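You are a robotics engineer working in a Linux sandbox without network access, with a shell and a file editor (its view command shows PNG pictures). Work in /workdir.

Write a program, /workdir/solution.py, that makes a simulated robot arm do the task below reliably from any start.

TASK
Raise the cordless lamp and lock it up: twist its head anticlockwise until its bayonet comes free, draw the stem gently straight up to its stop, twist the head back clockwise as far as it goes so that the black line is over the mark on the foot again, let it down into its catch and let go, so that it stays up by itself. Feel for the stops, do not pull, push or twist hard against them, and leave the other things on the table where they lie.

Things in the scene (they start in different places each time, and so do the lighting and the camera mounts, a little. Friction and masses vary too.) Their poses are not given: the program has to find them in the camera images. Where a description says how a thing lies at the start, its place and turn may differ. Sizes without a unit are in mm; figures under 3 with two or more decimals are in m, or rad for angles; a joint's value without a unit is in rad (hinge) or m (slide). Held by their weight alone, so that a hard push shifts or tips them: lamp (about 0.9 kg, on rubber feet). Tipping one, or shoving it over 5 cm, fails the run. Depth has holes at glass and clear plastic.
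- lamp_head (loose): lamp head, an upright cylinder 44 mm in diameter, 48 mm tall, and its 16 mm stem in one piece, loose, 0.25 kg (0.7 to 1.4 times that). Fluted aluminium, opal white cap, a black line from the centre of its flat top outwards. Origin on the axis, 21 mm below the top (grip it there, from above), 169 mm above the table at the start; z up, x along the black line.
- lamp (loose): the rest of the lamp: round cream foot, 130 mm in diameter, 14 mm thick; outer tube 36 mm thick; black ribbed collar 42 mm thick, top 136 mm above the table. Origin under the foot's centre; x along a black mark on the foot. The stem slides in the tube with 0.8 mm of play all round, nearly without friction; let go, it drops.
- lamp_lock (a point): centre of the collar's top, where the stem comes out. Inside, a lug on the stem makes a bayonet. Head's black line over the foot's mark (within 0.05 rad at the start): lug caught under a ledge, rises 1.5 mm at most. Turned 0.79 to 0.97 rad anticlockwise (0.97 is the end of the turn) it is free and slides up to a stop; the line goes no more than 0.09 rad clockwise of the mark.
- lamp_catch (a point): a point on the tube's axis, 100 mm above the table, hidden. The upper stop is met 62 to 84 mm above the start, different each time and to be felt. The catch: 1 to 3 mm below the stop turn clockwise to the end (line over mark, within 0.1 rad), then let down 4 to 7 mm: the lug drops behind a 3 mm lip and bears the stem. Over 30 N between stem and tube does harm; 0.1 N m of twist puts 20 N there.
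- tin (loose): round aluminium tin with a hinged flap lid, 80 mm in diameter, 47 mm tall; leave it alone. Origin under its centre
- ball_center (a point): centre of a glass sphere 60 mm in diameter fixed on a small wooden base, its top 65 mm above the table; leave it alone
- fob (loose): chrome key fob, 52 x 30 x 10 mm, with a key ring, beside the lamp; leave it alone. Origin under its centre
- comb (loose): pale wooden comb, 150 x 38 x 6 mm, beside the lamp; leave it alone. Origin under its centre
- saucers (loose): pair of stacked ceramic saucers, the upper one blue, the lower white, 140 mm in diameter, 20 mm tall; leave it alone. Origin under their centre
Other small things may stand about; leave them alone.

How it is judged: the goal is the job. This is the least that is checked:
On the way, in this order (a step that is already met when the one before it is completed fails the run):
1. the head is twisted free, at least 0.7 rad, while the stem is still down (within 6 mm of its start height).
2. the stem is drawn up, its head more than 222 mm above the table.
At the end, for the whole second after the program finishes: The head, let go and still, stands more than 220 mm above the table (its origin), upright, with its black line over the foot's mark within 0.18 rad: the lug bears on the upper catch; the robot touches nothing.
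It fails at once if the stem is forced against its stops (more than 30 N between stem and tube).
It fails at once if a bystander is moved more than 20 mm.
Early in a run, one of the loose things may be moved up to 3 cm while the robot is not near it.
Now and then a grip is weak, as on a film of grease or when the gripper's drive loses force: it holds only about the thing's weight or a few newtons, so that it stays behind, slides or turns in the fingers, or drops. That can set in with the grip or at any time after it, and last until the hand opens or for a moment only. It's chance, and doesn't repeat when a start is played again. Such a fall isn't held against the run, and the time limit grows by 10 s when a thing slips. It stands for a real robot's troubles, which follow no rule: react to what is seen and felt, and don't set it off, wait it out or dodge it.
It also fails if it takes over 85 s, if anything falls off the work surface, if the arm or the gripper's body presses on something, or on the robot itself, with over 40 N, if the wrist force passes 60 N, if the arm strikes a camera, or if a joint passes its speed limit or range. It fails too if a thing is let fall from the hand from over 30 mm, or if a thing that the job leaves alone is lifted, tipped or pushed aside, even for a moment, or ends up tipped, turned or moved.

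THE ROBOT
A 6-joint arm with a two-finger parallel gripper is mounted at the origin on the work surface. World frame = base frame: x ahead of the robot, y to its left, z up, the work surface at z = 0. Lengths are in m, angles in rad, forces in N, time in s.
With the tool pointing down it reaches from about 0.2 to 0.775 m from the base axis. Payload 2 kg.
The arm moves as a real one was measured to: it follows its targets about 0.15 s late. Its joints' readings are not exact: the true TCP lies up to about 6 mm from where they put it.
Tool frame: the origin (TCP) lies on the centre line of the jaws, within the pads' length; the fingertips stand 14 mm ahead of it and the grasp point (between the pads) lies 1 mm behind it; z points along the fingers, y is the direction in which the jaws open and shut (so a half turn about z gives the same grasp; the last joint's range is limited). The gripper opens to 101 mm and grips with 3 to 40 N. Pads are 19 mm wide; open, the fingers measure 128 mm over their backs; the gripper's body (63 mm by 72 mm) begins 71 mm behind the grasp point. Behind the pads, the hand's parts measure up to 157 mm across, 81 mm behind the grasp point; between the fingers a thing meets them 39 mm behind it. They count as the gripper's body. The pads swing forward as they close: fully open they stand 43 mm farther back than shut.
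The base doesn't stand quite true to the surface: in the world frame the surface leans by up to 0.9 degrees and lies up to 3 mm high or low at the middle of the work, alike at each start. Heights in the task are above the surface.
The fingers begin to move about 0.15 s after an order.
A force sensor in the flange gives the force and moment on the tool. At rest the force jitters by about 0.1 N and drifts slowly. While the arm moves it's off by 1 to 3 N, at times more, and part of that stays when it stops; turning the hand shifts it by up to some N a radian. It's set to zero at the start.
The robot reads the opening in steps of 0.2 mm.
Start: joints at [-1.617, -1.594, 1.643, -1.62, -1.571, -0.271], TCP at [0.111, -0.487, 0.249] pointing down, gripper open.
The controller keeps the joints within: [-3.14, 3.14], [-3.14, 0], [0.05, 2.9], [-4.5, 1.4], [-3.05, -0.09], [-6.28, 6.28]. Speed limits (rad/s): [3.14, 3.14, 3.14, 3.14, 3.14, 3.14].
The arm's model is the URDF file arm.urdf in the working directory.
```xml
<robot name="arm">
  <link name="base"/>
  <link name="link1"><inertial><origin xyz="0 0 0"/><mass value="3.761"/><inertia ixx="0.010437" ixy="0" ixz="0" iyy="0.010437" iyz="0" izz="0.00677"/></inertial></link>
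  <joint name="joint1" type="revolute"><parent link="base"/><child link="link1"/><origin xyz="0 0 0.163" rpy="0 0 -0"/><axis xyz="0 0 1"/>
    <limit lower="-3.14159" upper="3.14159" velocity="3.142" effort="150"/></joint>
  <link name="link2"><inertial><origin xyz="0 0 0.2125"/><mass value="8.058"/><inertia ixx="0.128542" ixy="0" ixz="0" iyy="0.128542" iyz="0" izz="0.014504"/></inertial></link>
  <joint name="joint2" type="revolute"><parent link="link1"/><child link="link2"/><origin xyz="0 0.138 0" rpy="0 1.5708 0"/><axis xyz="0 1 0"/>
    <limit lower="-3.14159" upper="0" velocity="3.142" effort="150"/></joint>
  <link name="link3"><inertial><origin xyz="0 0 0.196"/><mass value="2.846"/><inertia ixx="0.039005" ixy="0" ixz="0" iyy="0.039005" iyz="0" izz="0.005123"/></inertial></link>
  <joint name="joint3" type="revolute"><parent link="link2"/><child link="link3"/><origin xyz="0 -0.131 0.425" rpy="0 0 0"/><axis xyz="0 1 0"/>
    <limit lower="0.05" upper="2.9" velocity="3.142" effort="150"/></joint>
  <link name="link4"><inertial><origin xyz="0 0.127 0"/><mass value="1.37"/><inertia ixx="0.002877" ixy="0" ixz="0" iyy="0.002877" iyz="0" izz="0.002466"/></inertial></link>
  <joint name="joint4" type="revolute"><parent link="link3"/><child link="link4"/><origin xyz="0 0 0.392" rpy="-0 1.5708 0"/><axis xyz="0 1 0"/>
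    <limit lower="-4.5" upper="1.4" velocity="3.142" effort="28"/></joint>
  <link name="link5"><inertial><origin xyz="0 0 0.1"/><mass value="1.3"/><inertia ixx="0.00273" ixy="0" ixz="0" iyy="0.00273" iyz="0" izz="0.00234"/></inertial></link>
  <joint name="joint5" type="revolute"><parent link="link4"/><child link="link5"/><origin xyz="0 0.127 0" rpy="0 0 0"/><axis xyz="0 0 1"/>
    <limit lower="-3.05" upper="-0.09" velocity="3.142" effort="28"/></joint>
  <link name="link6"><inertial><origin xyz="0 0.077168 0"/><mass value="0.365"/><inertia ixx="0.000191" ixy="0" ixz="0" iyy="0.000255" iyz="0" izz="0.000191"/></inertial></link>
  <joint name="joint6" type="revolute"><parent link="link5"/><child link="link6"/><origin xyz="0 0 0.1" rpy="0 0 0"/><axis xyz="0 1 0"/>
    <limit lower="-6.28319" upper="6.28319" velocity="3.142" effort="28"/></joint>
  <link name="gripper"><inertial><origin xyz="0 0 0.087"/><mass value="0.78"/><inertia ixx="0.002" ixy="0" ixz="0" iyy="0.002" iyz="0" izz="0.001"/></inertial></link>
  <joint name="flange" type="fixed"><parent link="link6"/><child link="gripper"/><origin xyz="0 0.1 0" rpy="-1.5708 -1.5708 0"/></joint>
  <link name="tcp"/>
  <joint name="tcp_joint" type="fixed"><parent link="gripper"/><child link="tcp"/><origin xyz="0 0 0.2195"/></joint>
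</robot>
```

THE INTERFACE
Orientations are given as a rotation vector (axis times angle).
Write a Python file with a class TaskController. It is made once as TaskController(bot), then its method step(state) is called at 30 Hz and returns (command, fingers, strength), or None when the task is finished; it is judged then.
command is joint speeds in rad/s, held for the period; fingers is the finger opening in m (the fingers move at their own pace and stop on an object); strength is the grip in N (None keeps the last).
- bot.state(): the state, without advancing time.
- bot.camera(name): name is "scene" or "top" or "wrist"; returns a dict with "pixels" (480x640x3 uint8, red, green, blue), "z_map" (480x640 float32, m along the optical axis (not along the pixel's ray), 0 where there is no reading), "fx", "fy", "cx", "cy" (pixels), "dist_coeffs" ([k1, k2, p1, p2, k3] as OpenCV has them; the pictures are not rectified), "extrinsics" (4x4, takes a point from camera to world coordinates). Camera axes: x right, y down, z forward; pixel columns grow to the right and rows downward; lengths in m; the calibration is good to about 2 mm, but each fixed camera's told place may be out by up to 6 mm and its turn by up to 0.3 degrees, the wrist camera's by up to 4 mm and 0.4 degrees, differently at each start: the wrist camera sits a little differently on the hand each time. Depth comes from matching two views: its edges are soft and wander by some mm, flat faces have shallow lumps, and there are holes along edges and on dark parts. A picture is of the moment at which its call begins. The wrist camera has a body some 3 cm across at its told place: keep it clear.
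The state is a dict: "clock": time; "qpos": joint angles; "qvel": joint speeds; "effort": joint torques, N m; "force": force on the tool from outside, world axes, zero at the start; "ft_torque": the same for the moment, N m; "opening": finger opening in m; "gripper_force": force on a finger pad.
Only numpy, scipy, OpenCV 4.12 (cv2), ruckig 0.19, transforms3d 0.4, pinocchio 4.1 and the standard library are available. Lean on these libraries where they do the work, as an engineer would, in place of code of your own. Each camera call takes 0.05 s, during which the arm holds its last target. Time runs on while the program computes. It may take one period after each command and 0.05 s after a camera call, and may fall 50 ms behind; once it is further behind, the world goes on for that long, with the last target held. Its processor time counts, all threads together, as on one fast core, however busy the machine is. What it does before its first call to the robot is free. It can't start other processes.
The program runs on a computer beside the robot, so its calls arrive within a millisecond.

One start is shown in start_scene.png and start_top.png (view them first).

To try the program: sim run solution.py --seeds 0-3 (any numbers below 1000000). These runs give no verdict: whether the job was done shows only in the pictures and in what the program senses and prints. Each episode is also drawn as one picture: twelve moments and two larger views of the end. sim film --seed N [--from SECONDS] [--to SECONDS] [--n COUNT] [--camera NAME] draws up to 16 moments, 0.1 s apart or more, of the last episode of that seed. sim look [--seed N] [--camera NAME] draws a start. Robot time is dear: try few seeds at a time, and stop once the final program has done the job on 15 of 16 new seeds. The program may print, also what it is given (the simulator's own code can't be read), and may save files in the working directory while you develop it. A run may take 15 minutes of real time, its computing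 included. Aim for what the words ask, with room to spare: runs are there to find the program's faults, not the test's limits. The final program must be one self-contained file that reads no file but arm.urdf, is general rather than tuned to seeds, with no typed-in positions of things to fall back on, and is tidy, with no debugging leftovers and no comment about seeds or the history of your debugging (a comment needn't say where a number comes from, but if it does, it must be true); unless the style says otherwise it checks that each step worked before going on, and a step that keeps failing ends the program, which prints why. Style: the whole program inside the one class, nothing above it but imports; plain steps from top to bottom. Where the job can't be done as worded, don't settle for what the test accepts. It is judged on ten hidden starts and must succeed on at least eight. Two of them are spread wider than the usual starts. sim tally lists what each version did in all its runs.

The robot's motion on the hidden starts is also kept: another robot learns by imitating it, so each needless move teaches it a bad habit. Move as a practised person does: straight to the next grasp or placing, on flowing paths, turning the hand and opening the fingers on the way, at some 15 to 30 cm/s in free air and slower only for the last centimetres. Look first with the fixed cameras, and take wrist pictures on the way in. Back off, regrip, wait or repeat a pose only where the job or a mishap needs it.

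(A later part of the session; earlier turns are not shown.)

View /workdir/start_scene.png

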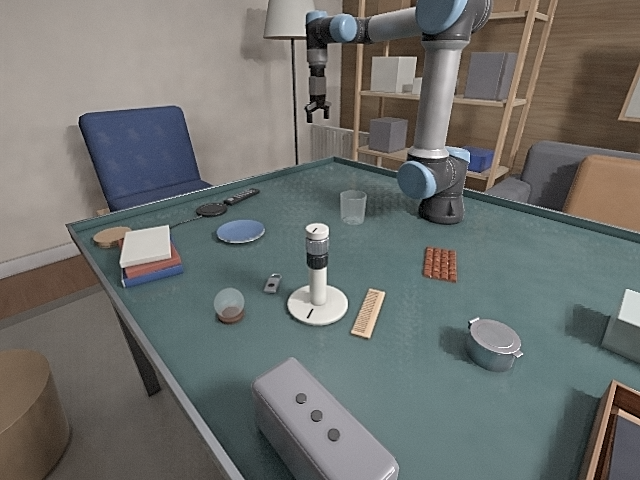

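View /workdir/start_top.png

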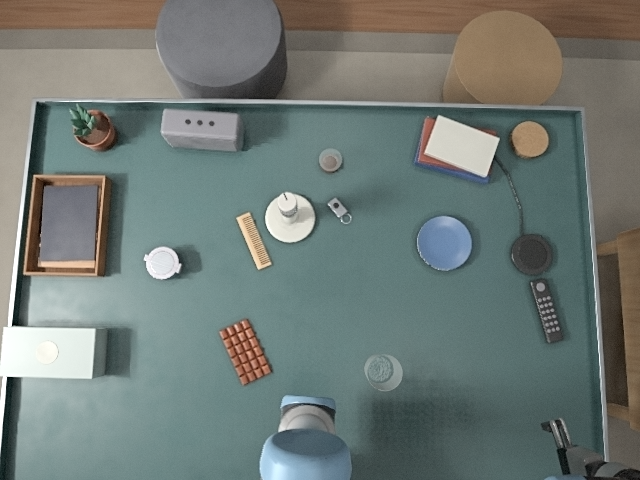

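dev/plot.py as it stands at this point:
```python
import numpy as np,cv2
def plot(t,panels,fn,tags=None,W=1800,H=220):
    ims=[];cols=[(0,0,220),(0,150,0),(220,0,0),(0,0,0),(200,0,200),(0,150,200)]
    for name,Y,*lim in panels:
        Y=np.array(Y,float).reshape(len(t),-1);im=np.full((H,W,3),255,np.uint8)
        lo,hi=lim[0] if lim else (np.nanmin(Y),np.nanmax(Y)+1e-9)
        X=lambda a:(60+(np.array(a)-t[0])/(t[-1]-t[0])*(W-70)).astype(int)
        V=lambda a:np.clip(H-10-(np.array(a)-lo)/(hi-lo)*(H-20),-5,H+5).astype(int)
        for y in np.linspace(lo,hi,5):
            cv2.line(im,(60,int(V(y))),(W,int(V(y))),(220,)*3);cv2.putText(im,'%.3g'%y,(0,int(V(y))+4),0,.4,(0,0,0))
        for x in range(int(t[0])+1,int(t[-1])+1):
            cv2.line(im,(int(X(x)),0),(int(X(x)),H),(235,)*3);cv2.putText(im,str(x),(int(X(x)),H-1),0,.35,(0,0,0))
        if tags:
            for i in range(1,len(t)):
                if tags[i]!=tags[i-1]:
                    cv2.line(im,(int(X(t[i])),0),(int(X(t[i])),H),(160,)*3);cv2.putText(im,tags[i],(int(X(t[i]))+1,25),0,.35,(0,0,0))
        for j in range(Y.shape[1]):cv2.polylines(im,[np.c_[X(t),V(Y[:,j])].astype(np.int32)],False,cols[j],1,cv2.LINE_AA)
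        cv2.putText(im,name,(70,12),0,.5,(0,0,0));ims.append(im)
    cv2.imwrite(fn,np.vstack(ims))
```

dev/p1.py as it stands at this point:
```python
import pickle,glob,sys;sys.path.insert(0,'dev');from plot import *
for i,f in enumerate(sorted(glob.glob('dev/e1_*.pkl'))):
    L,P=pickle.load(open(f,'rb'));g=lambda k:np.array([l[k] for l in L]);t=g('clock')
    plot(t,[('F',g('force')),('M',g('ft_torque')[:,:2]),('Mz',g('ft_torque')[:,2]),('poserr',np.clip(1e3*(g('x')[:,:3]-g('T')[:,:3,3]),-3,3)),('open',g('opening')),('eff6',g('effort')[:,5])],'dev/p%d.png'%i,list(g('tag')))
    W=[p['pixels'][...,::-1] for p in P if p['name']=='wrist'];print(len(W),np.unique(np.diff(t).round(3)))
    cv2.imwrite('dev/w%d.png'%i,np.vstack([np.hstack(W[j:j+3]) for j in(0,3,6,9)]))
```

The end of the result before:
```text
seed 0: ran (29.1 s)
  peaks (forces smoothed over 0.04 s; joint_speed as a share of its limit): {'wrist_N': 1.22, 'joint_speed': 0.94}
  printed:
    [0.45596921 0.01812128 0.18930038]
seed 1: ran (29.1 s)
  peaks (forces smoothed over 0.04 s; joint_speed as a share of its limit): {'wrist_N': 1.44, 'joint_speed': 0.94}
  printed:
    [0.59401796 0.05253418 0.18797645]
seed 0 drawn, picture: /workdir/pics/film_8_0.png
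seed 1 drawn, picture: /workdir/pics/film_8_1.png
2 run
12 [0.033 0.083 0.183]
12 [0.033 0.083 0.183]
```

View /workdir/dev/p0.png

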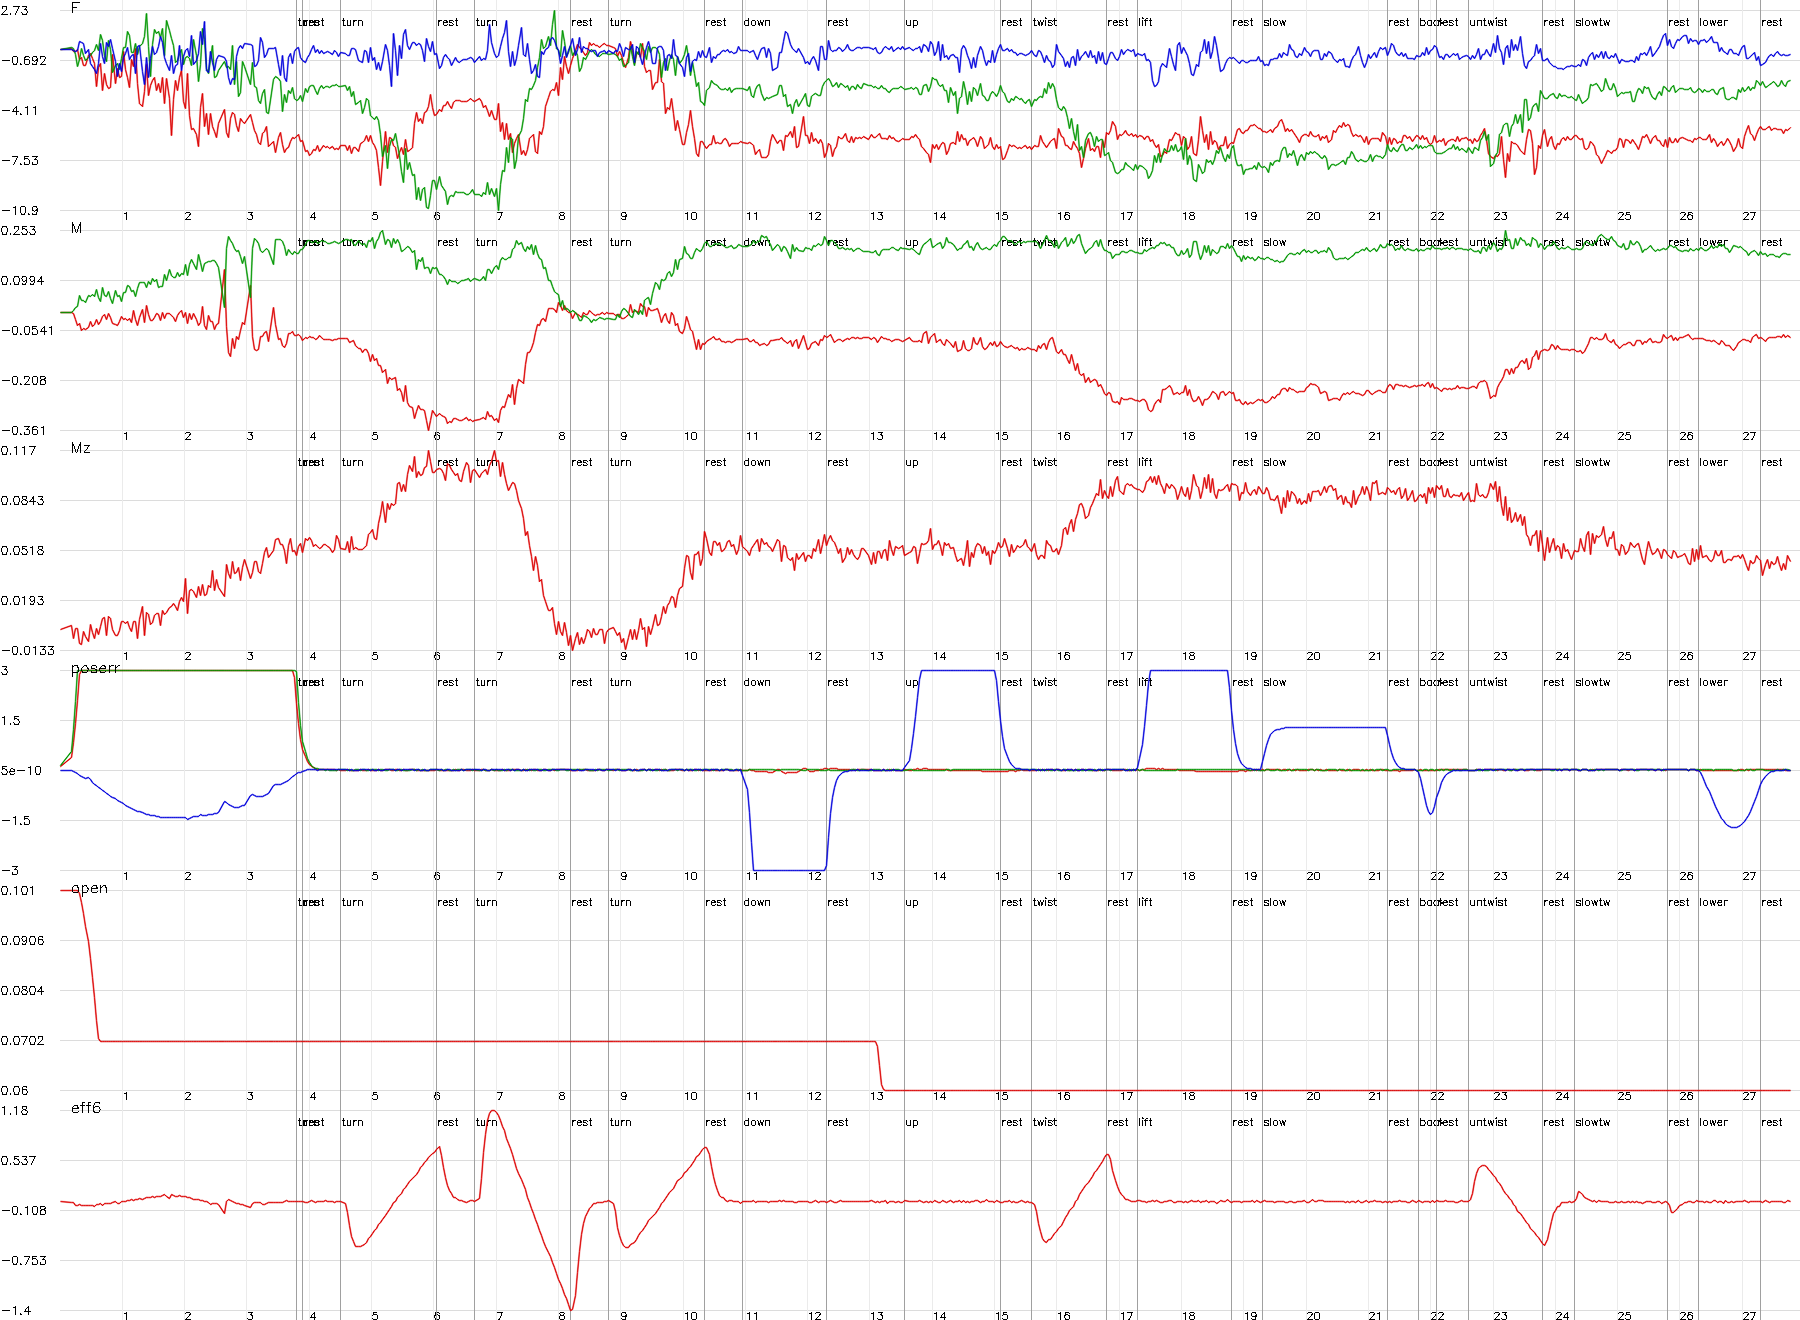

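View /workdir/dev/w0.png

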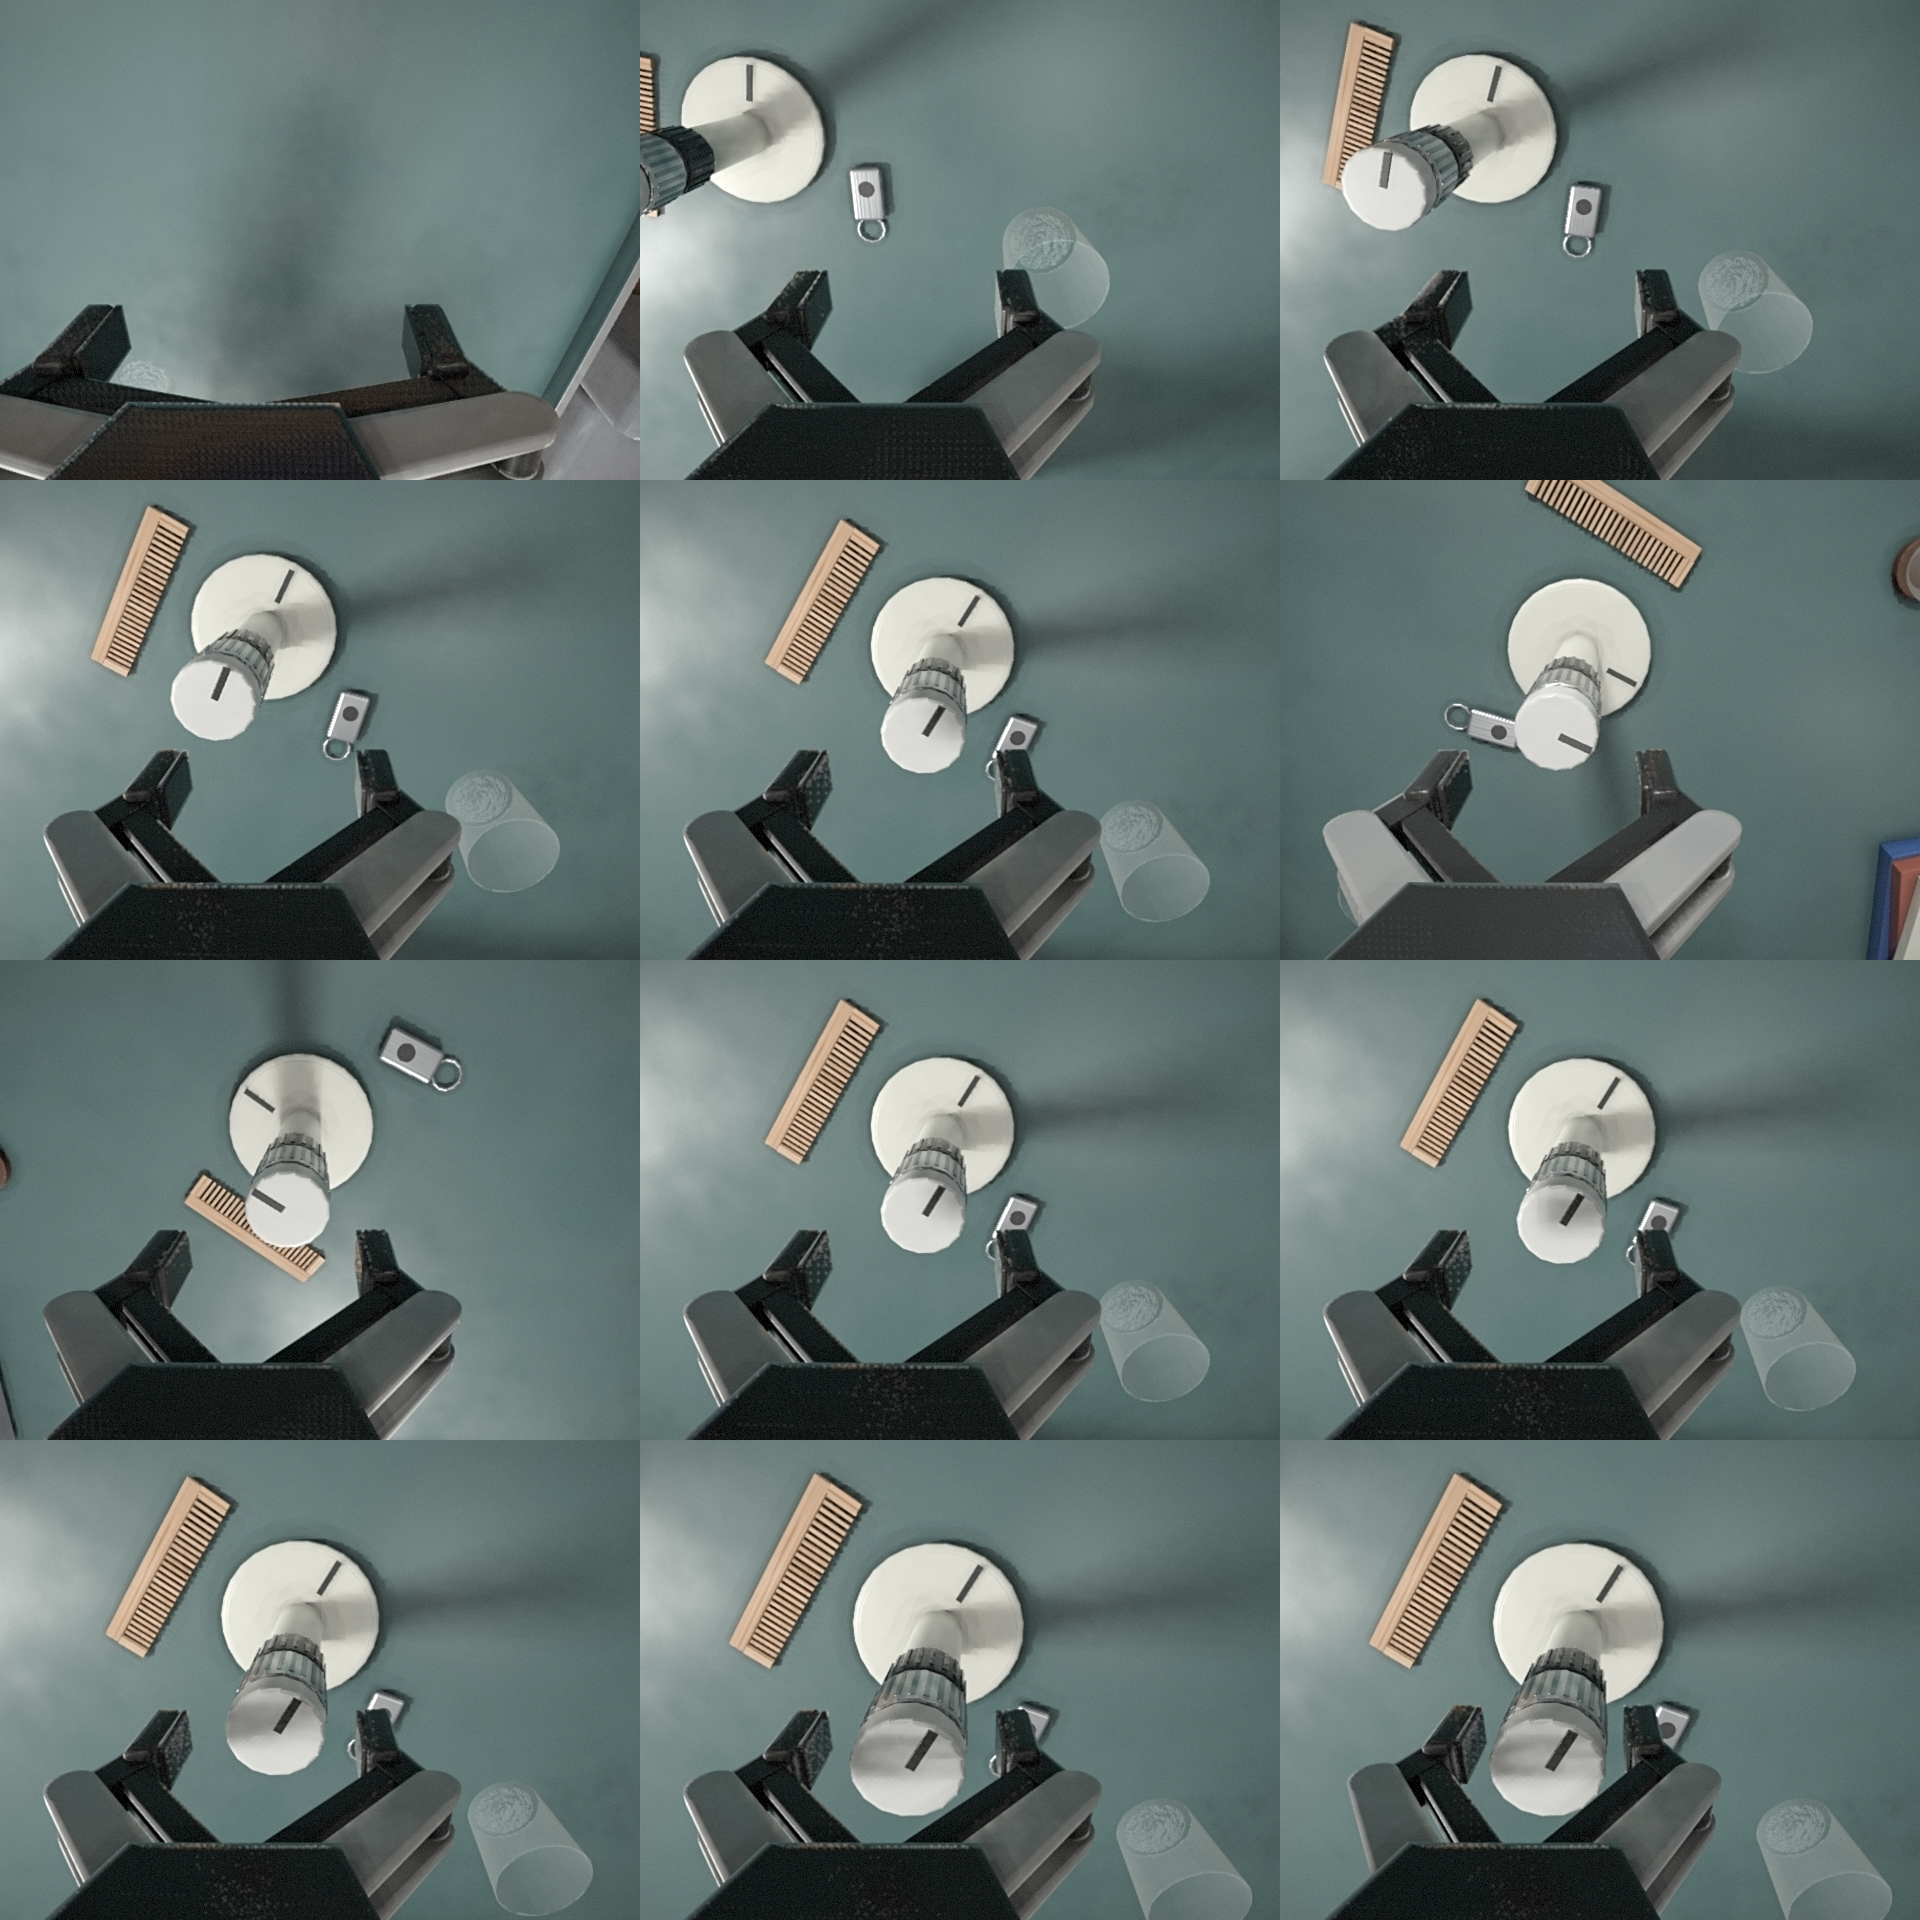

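```bash
cd /workdir; cat > dev/v4.py <<'E'
exec(open('dev/v2.py').read().split('rows=[]\nfor')[0])
from scipy.optimize import least_squares
def rect(c,T,ctr,half,res):
    g=np.arange(-half,half+1e-9,res);X,Y=np.meshgrid(g,g);W=np.dstack([X+ctr[0],Y+ctr[1],0*X+ctr[2]]).reshape(-1,3)
    C=(W-T[:3,3])@T[:3,:3];n=C[:,:2]/C[:,2:];n=n*(1+c['dist_coeffs'][0]*(n**2).sum(1,keepdims=True))
    uv=(n*c['fx']+[c['cx'],c['cy']]).reshape(*X.shape,2).astype(np.float32)
    return cv2.remap(c['pixels'],uv,None,cv2.INTER_LINEAR)
rows=[]
for f in sorted(glob.glob('dev/e1_*.pkl')):
    L,Ps=pickle.load(open(f,'rb'));W=[p for p in Ps if p['name']=='wrist'];h=L[-1]['x'][:2]
    ims=[];ims2=[]
    for c in W:
        Tc=np.linalg.inv(c['T'])@c['extrinsics'];Q=cloud(dict(c,extrinsics=Tc))[c['z_map']>0]*1000
        o=[];w=c['st']['opening']*500
        for s in(-1,1):
            F=Q[(Q[:,1]*s>w-8)&(Q[:,1]*s<w+15)&(Q[:,2]>-(50 if w>45 else 25))&(Q[:,2]<-(35 if w>45 else 8))]
            y=np.median(F[(F[:,0]>-6)&(F[:,0]<3),1]);o+=[y,np.median(F[((F[:,1]-y)*s>3)&((F[:,1]-y)*s<8),0])]
        if c is W[0]: off=np.array([(o[1]+o[3])/2-9.5,(o[0]+o[2])/2,0])/1000;print('off',off,Tc[:3,3]);continue
        T=c['extrinsics'].copy();T[:3,3]-=c['T'][:3,:3]@off
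        P=cloud(dict(c,extrinsics=T))[c['z_map']>0];r=np.linalg.norm(P[:,:2]-h,axis=1)
        k=(r<.012)&(abs(P[:,2]-.19)<.012)
        if k.sum()<20:continue
        z=np.median(P[k,2]);S=P[(r<.03)&(P[:,2]<z-.012)&(P[:,2]>z-.04)]
        e=least_squares(lambda a:np.linalg.norm(S[:,:2]-a,axis=1)-.022,h,loss='soft_l1',f_scale=.0005).x
        print(np.round(o,2),'z %.4f'%z,'side',(e-h)*1e3,len(S),'told',np.round(Tc[:3,3],4))
        ims.append(rect(c,T,[*h,z],.03,.0003)[...,::-1]);ims2.append(rect(c,T,[*h,z-.176],.075,.00075)[...,::-1])
    rows+=[np.hstack(ims[-10:]),np.hstack(ims2[-10:])]
cv2.imwrite('dev/a.png',np.vstack(rows))
E
python3 dev/v4.py 2>&1 | grep -v -i -e warn -e ret
```

View /workdir/dev/a.png

View /workdir/dev/p1.png

```text
off [-0.0008  0.0018  0.    ] [ 0.086   0.0244 -0.1604]
[-33.15   8.53  36.93   8.83] z 0.1972 side [-4.5854  0.4264] 1855 told [ 0.086   0.0244 -0.1604]
[-33.35   8.68  36.89   8.85] z 0.1970 side [-3.9305 -0.2686] 1266 told [ 0.086   0.0244 -0.1604]
[-33.34   8.71  36.92   8.82] z 0.1970 side [-3.5928 -0.7863] 1240 told [ 0.086   0.0244 -0.1604]
[-33.29   8.68  37.06   8.86] z 0.1971 side [-2.8144 -1.8143] 1160 told [ 0.086   0.0244 -0.1604]
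[-33.41   8.66  36.91   8.87] z 0.1970 side [-2.25    0.0868] 1175 told [ 0.086   0.0244 -0.1604]
[-33.24   8.59  36.85   8.74] z 0.1970 side [-3.5176 -0.6141] 1208 told [ 0.086   0.0244 -0.1604]
[-33.4    8.65  36.91   8.9 ] z 0.1970 side [-3.6171 -0.8934] 1369 told [ 0.086   0.0244 -0.1604]
[-33.37   8.72  36.85   8.96] z 0.1969 side [-3.5506 -0.7675] 1964 told [ 0.086   0.0244 -0.1604]
[-33.43   8.62  36.99   8.94] z 0.1969 side [-3.3584 -0.771 ] 2942 told [ 0.086   0.0244 -0.1604]
[-28.35   8.55  24.32   1.01] z 0.1970 side [-3.3731 -0.7721] 2972 told [ 0.086   0.0244 -0.1604]
off [-0.0005 -0.0023  0.    ] [ 0.086   0.0244 -0.1604]
[-37.16   8.64  33.18   9.21] z 0.1968 side [ 4.9862 -6.3529] 1376 told [ 0.086   0.0244 -0.1604]
[-37.23   8.59  33.11   9.22] z 0.1970 side [ 5.2393 -7.117 ] 390 told [ 0.086   0.0244 -0.1604]
[-37.17   8.71  33.26   9.14] z 0.1971 side [ 5.8189 -7.3709] 549 told [ 0.086   0.0244 -0.1604]
[-37.28   8.67  33.43   9.31] z 0.1970 side [ 7.2771 -9.7213] 1187 told [ 0.086   0.0244 -0.1604]
[-37.22   8.62  33.11   9.18] z 0.1972 side [ 7.2125 -6.9772] 785 told [ 0.086   0.0244 -0.1604]
[-37.13   8.58  33.18   9.23] z 0.1971 side [ 5.864  -7.8865] 498 told [ 0.086   0.0244 -0.1604]
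[-37.18   8.66  33.01   9.18] z 0.1970 side [ 5.8865 -7.5226] 574 told [ 0.086   0.0244 -0.1604]
[-37.21   8.71  33.14   9.14] z 0.1971 side [ 6.0656 -7.7302] 806 told [ 0.086   0.0244 -0.1604]
[-37.1    8.6   33.04   9.2 ] z 0.1972 side [ 6.0981 -7.731 ] 1116 told [ 0.086   0.0244 -0.1604]
[-32.15   8.71  28.12   9.1 ] z 0.1972 side [ 5.8946 -6.153 ] 1262 told [ 0.086   0.0244 -0.1604]
```

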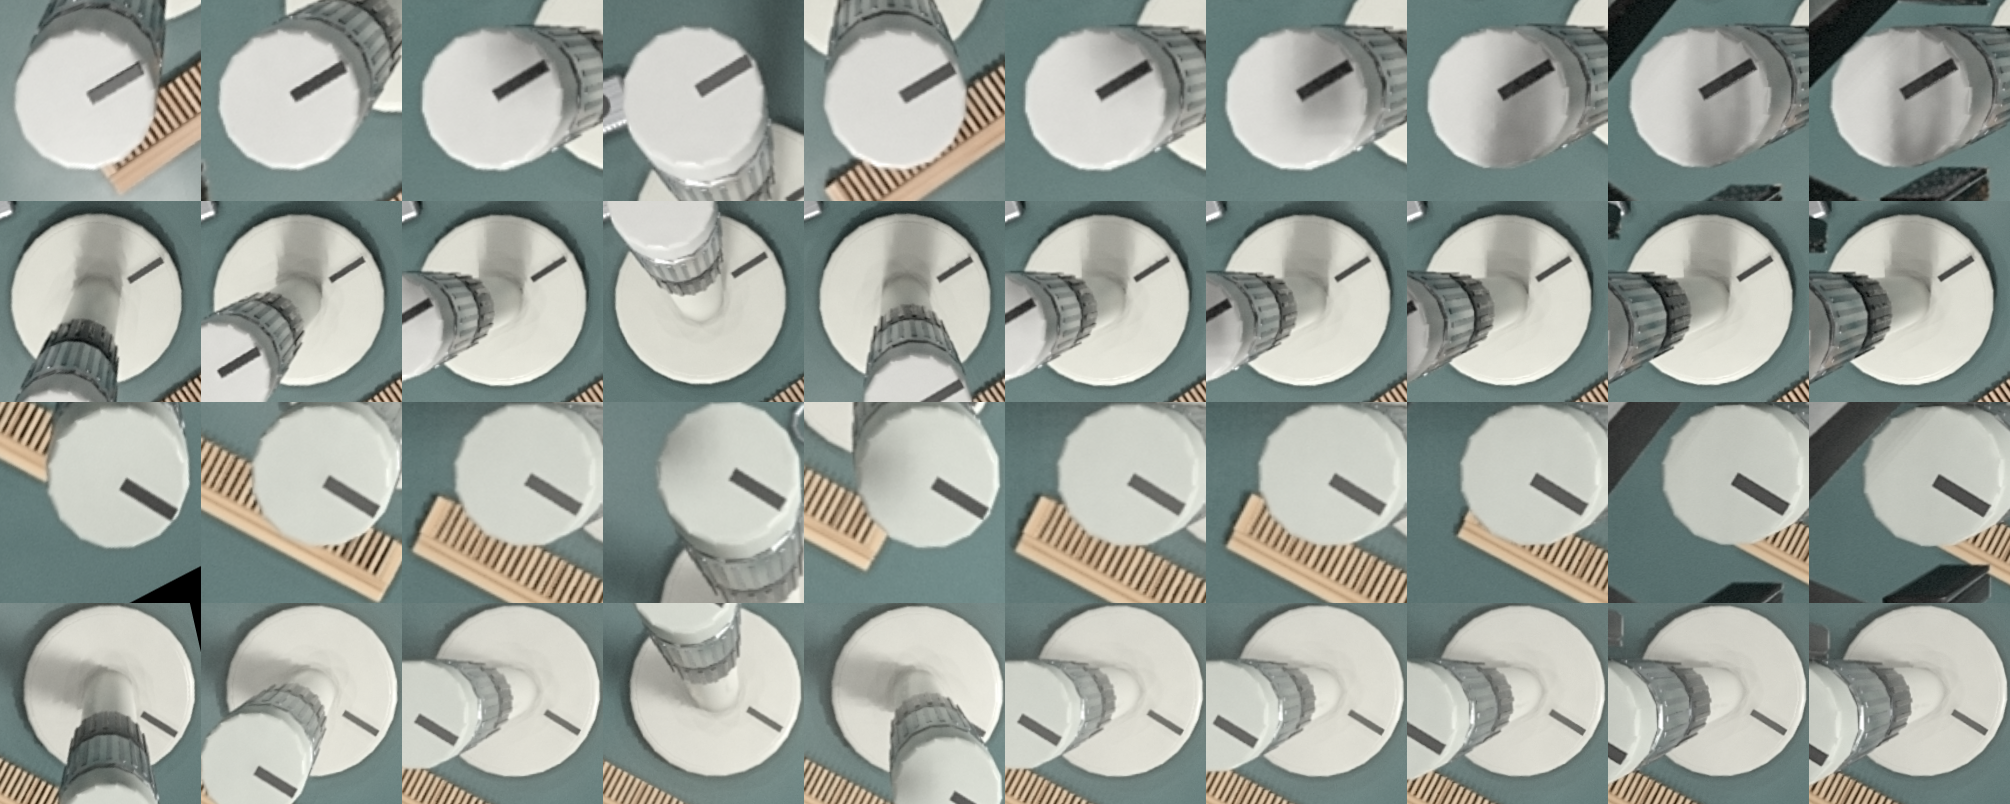

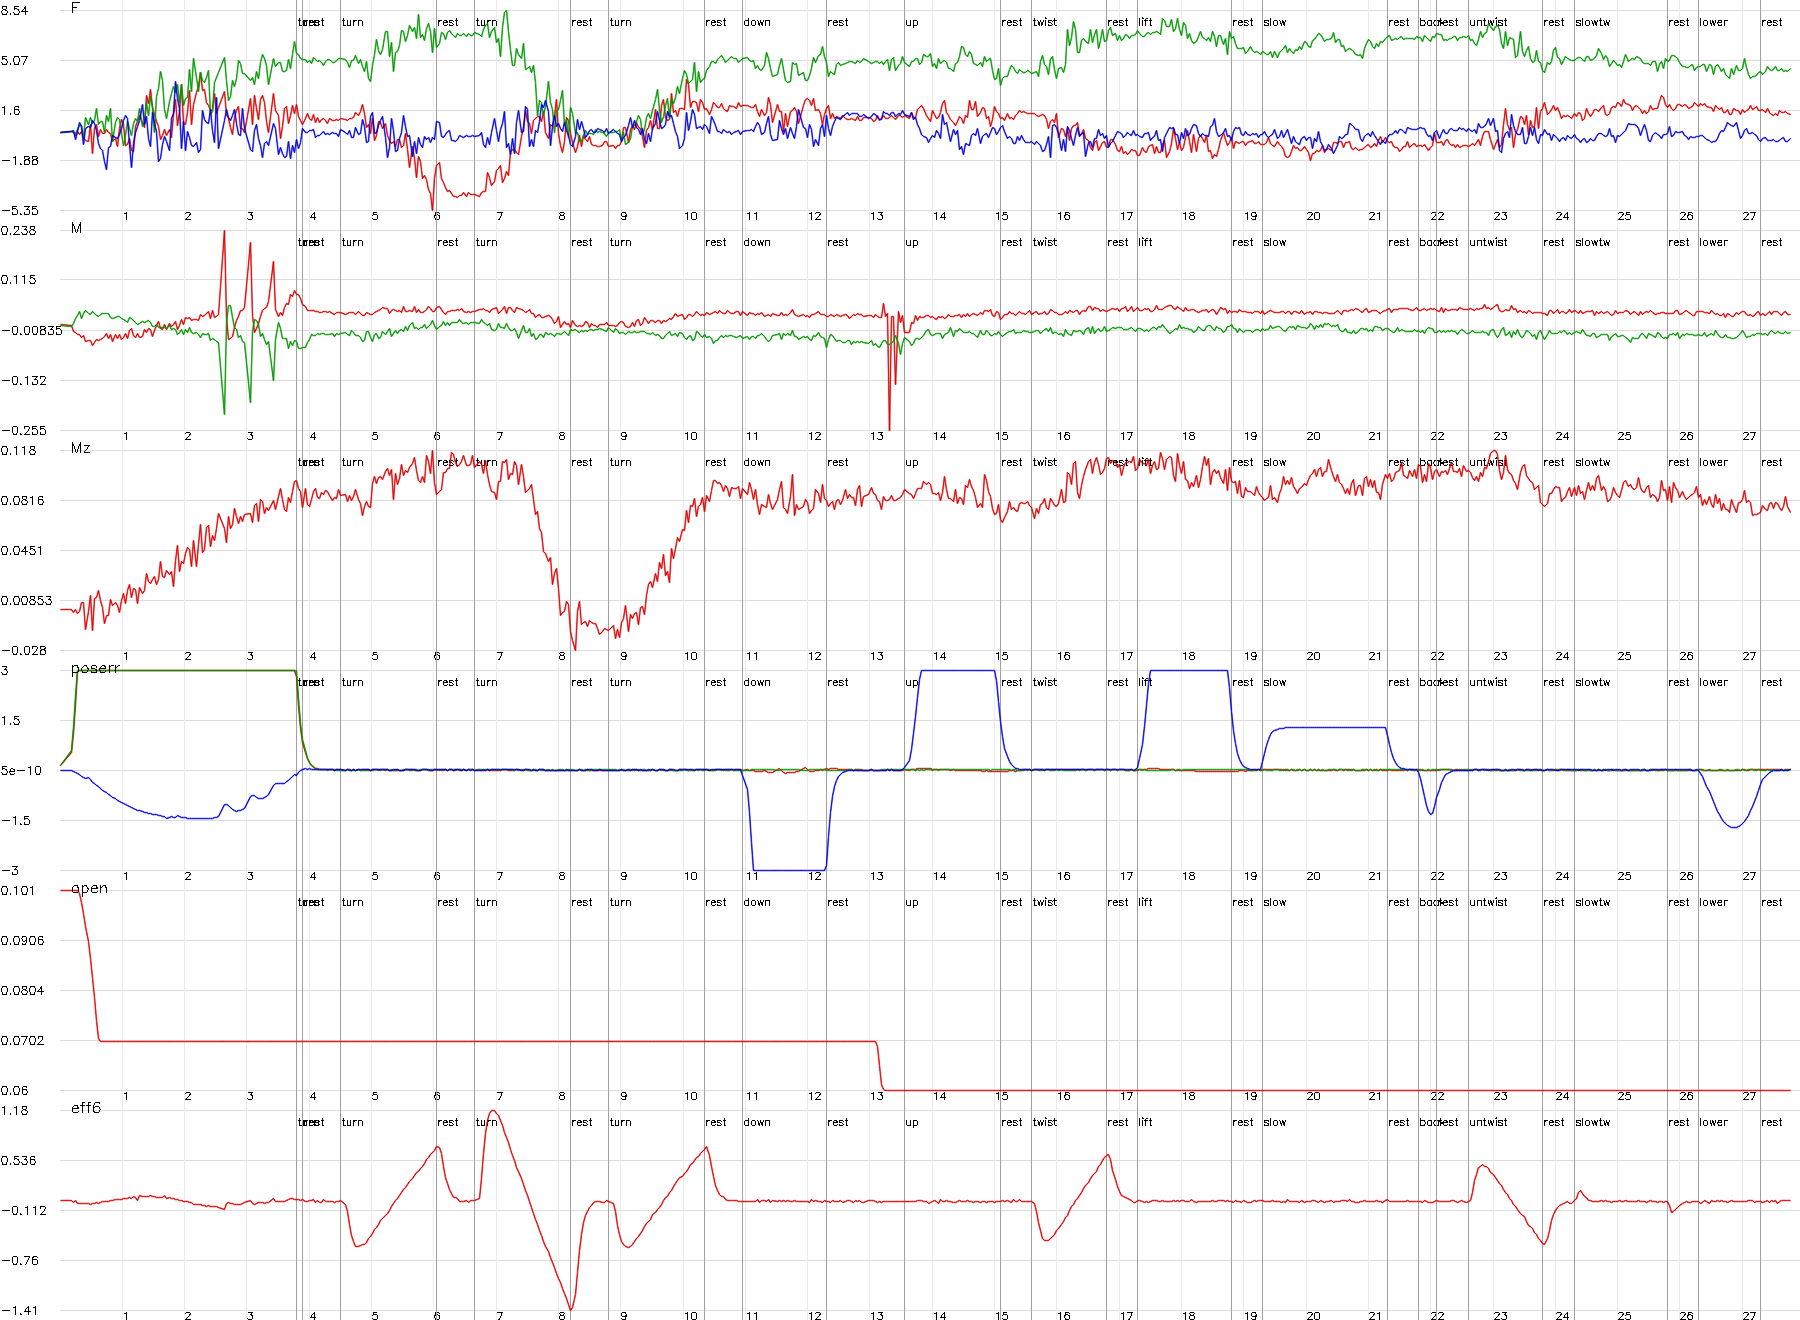

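```bash
cd /workdir; cat > dev/p2.py <<'E'
import pickle,glob,sys;sys.path.insert(0,'dev');from plot import *
import pinocchio as pin
np.set_printoptions(precision=4,suppress=True)
m=pin.buildModelFromUrdf('arm.urdf');D=m.createData();fid=m.getFrameId('tcp')
for i,f in enumerate(sorted(glob.glob('dev/e1_*.pkl'))):
    L,P=pickle.load(open(f,'rb'));L=L[125:];g=lambda k:np.array([l[k] for l in L]);t=g('clock');q=g('qpos');e=g('effort')
    v=np.gradient(q,t,axis=0);a=np.zeros_like(q);dt=np.diff(t)[:,None];dv=np.diff(q,axis=0)/dt;a[1:-1]=np.diff(dv,axis=0)/((dt[1:]+dt[:-1])/2)
    r=np.array([e[k]-pin.rnea(m,D,q[k],v[k],a[k]) for k in range(len(t))])
    for j in range(6):
        A=np.c_[a[:,j],v[:,j],np.tanh(v[:,j]/.005),np.ones(len(t))];w=np.linalg.lstsq(A,r[:,j],rcond=None)[0];print(j,w,np.std(A@w-r[:,j]).round(4))
    W=np.array([-np.linalg.solve(pin.computeFrameJacobian(m,D,q[k],fid,pin.LOCAL_WORLD_ALIGNED).T,r[k]-.15*a[k]) for k in range(len(t))])
    plot(t,[('r123',r[:,:3]),('r456',r[:,3:]),('F',W[:,:3],(-2,2)),('M',W[:,3:],(-.2,.2)),('Fs',g('force')[:,2])],'dev/p%d.png'%i,list(g('tag')))
k=list(g('tag')).index('slow');print(np.c_[g('x')[k-1:k+10,2]-g('x')[k-1,2],g('T')[k-1:k+10,2,3]-g('x')[k-1,2]]*1000)
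E
python3 dev/p2.py
```

View /workdir/dev/p1.png

```text
0 [   -0.8883 -9552.7259    47.7906     0.1695] 0.0094
1 [ 1.2285  1.3728 -0.0387 -0.4671] 0.0601
2 [ 1.9038 -0.2114 -0.0062  0.0406] 0.0753
3 [ 0.2016 -0.0134 -0.0011  0.0215] 0.0094
4 [    -0.0496 -24019.4054    120.1609      0.0091] 0.0079
5 [ 0.2048 -0.0404 -0.0027 -0.    ] 0.0138
0 [    -1.644  -32549.5444    162.8311      0.248 ] 0.0114
1 [ 1.1355  1.8469 -0.0389 -0.4559] 0.0701
2 [ 1.9289 -0.1997 -0.0057  0.0342] 0.0726
3 [ 0.1999 -0.0322 -0.0007  0.0214] 0.0097
4 [   0.0111 -900.4196    4.4866    0.0114] 0.0102
5 [ 0.205  -0.0403 -0.002   0.0001] 0.0142
[[ 0.     -0.0059]
 [ 0.25   -0.0012]
 [ 0.5    -0.0012]
 [ 0.75    0.0095]
 [ 1.      0.0765]
 [ 1.25    0.1963]
 [ 1.5     0.3587]
 [ 1.75    0.5657]
 [ 2.      0.7809]
 [ 2.25    1.0172]
 [ 2.5     1.2478]]
```

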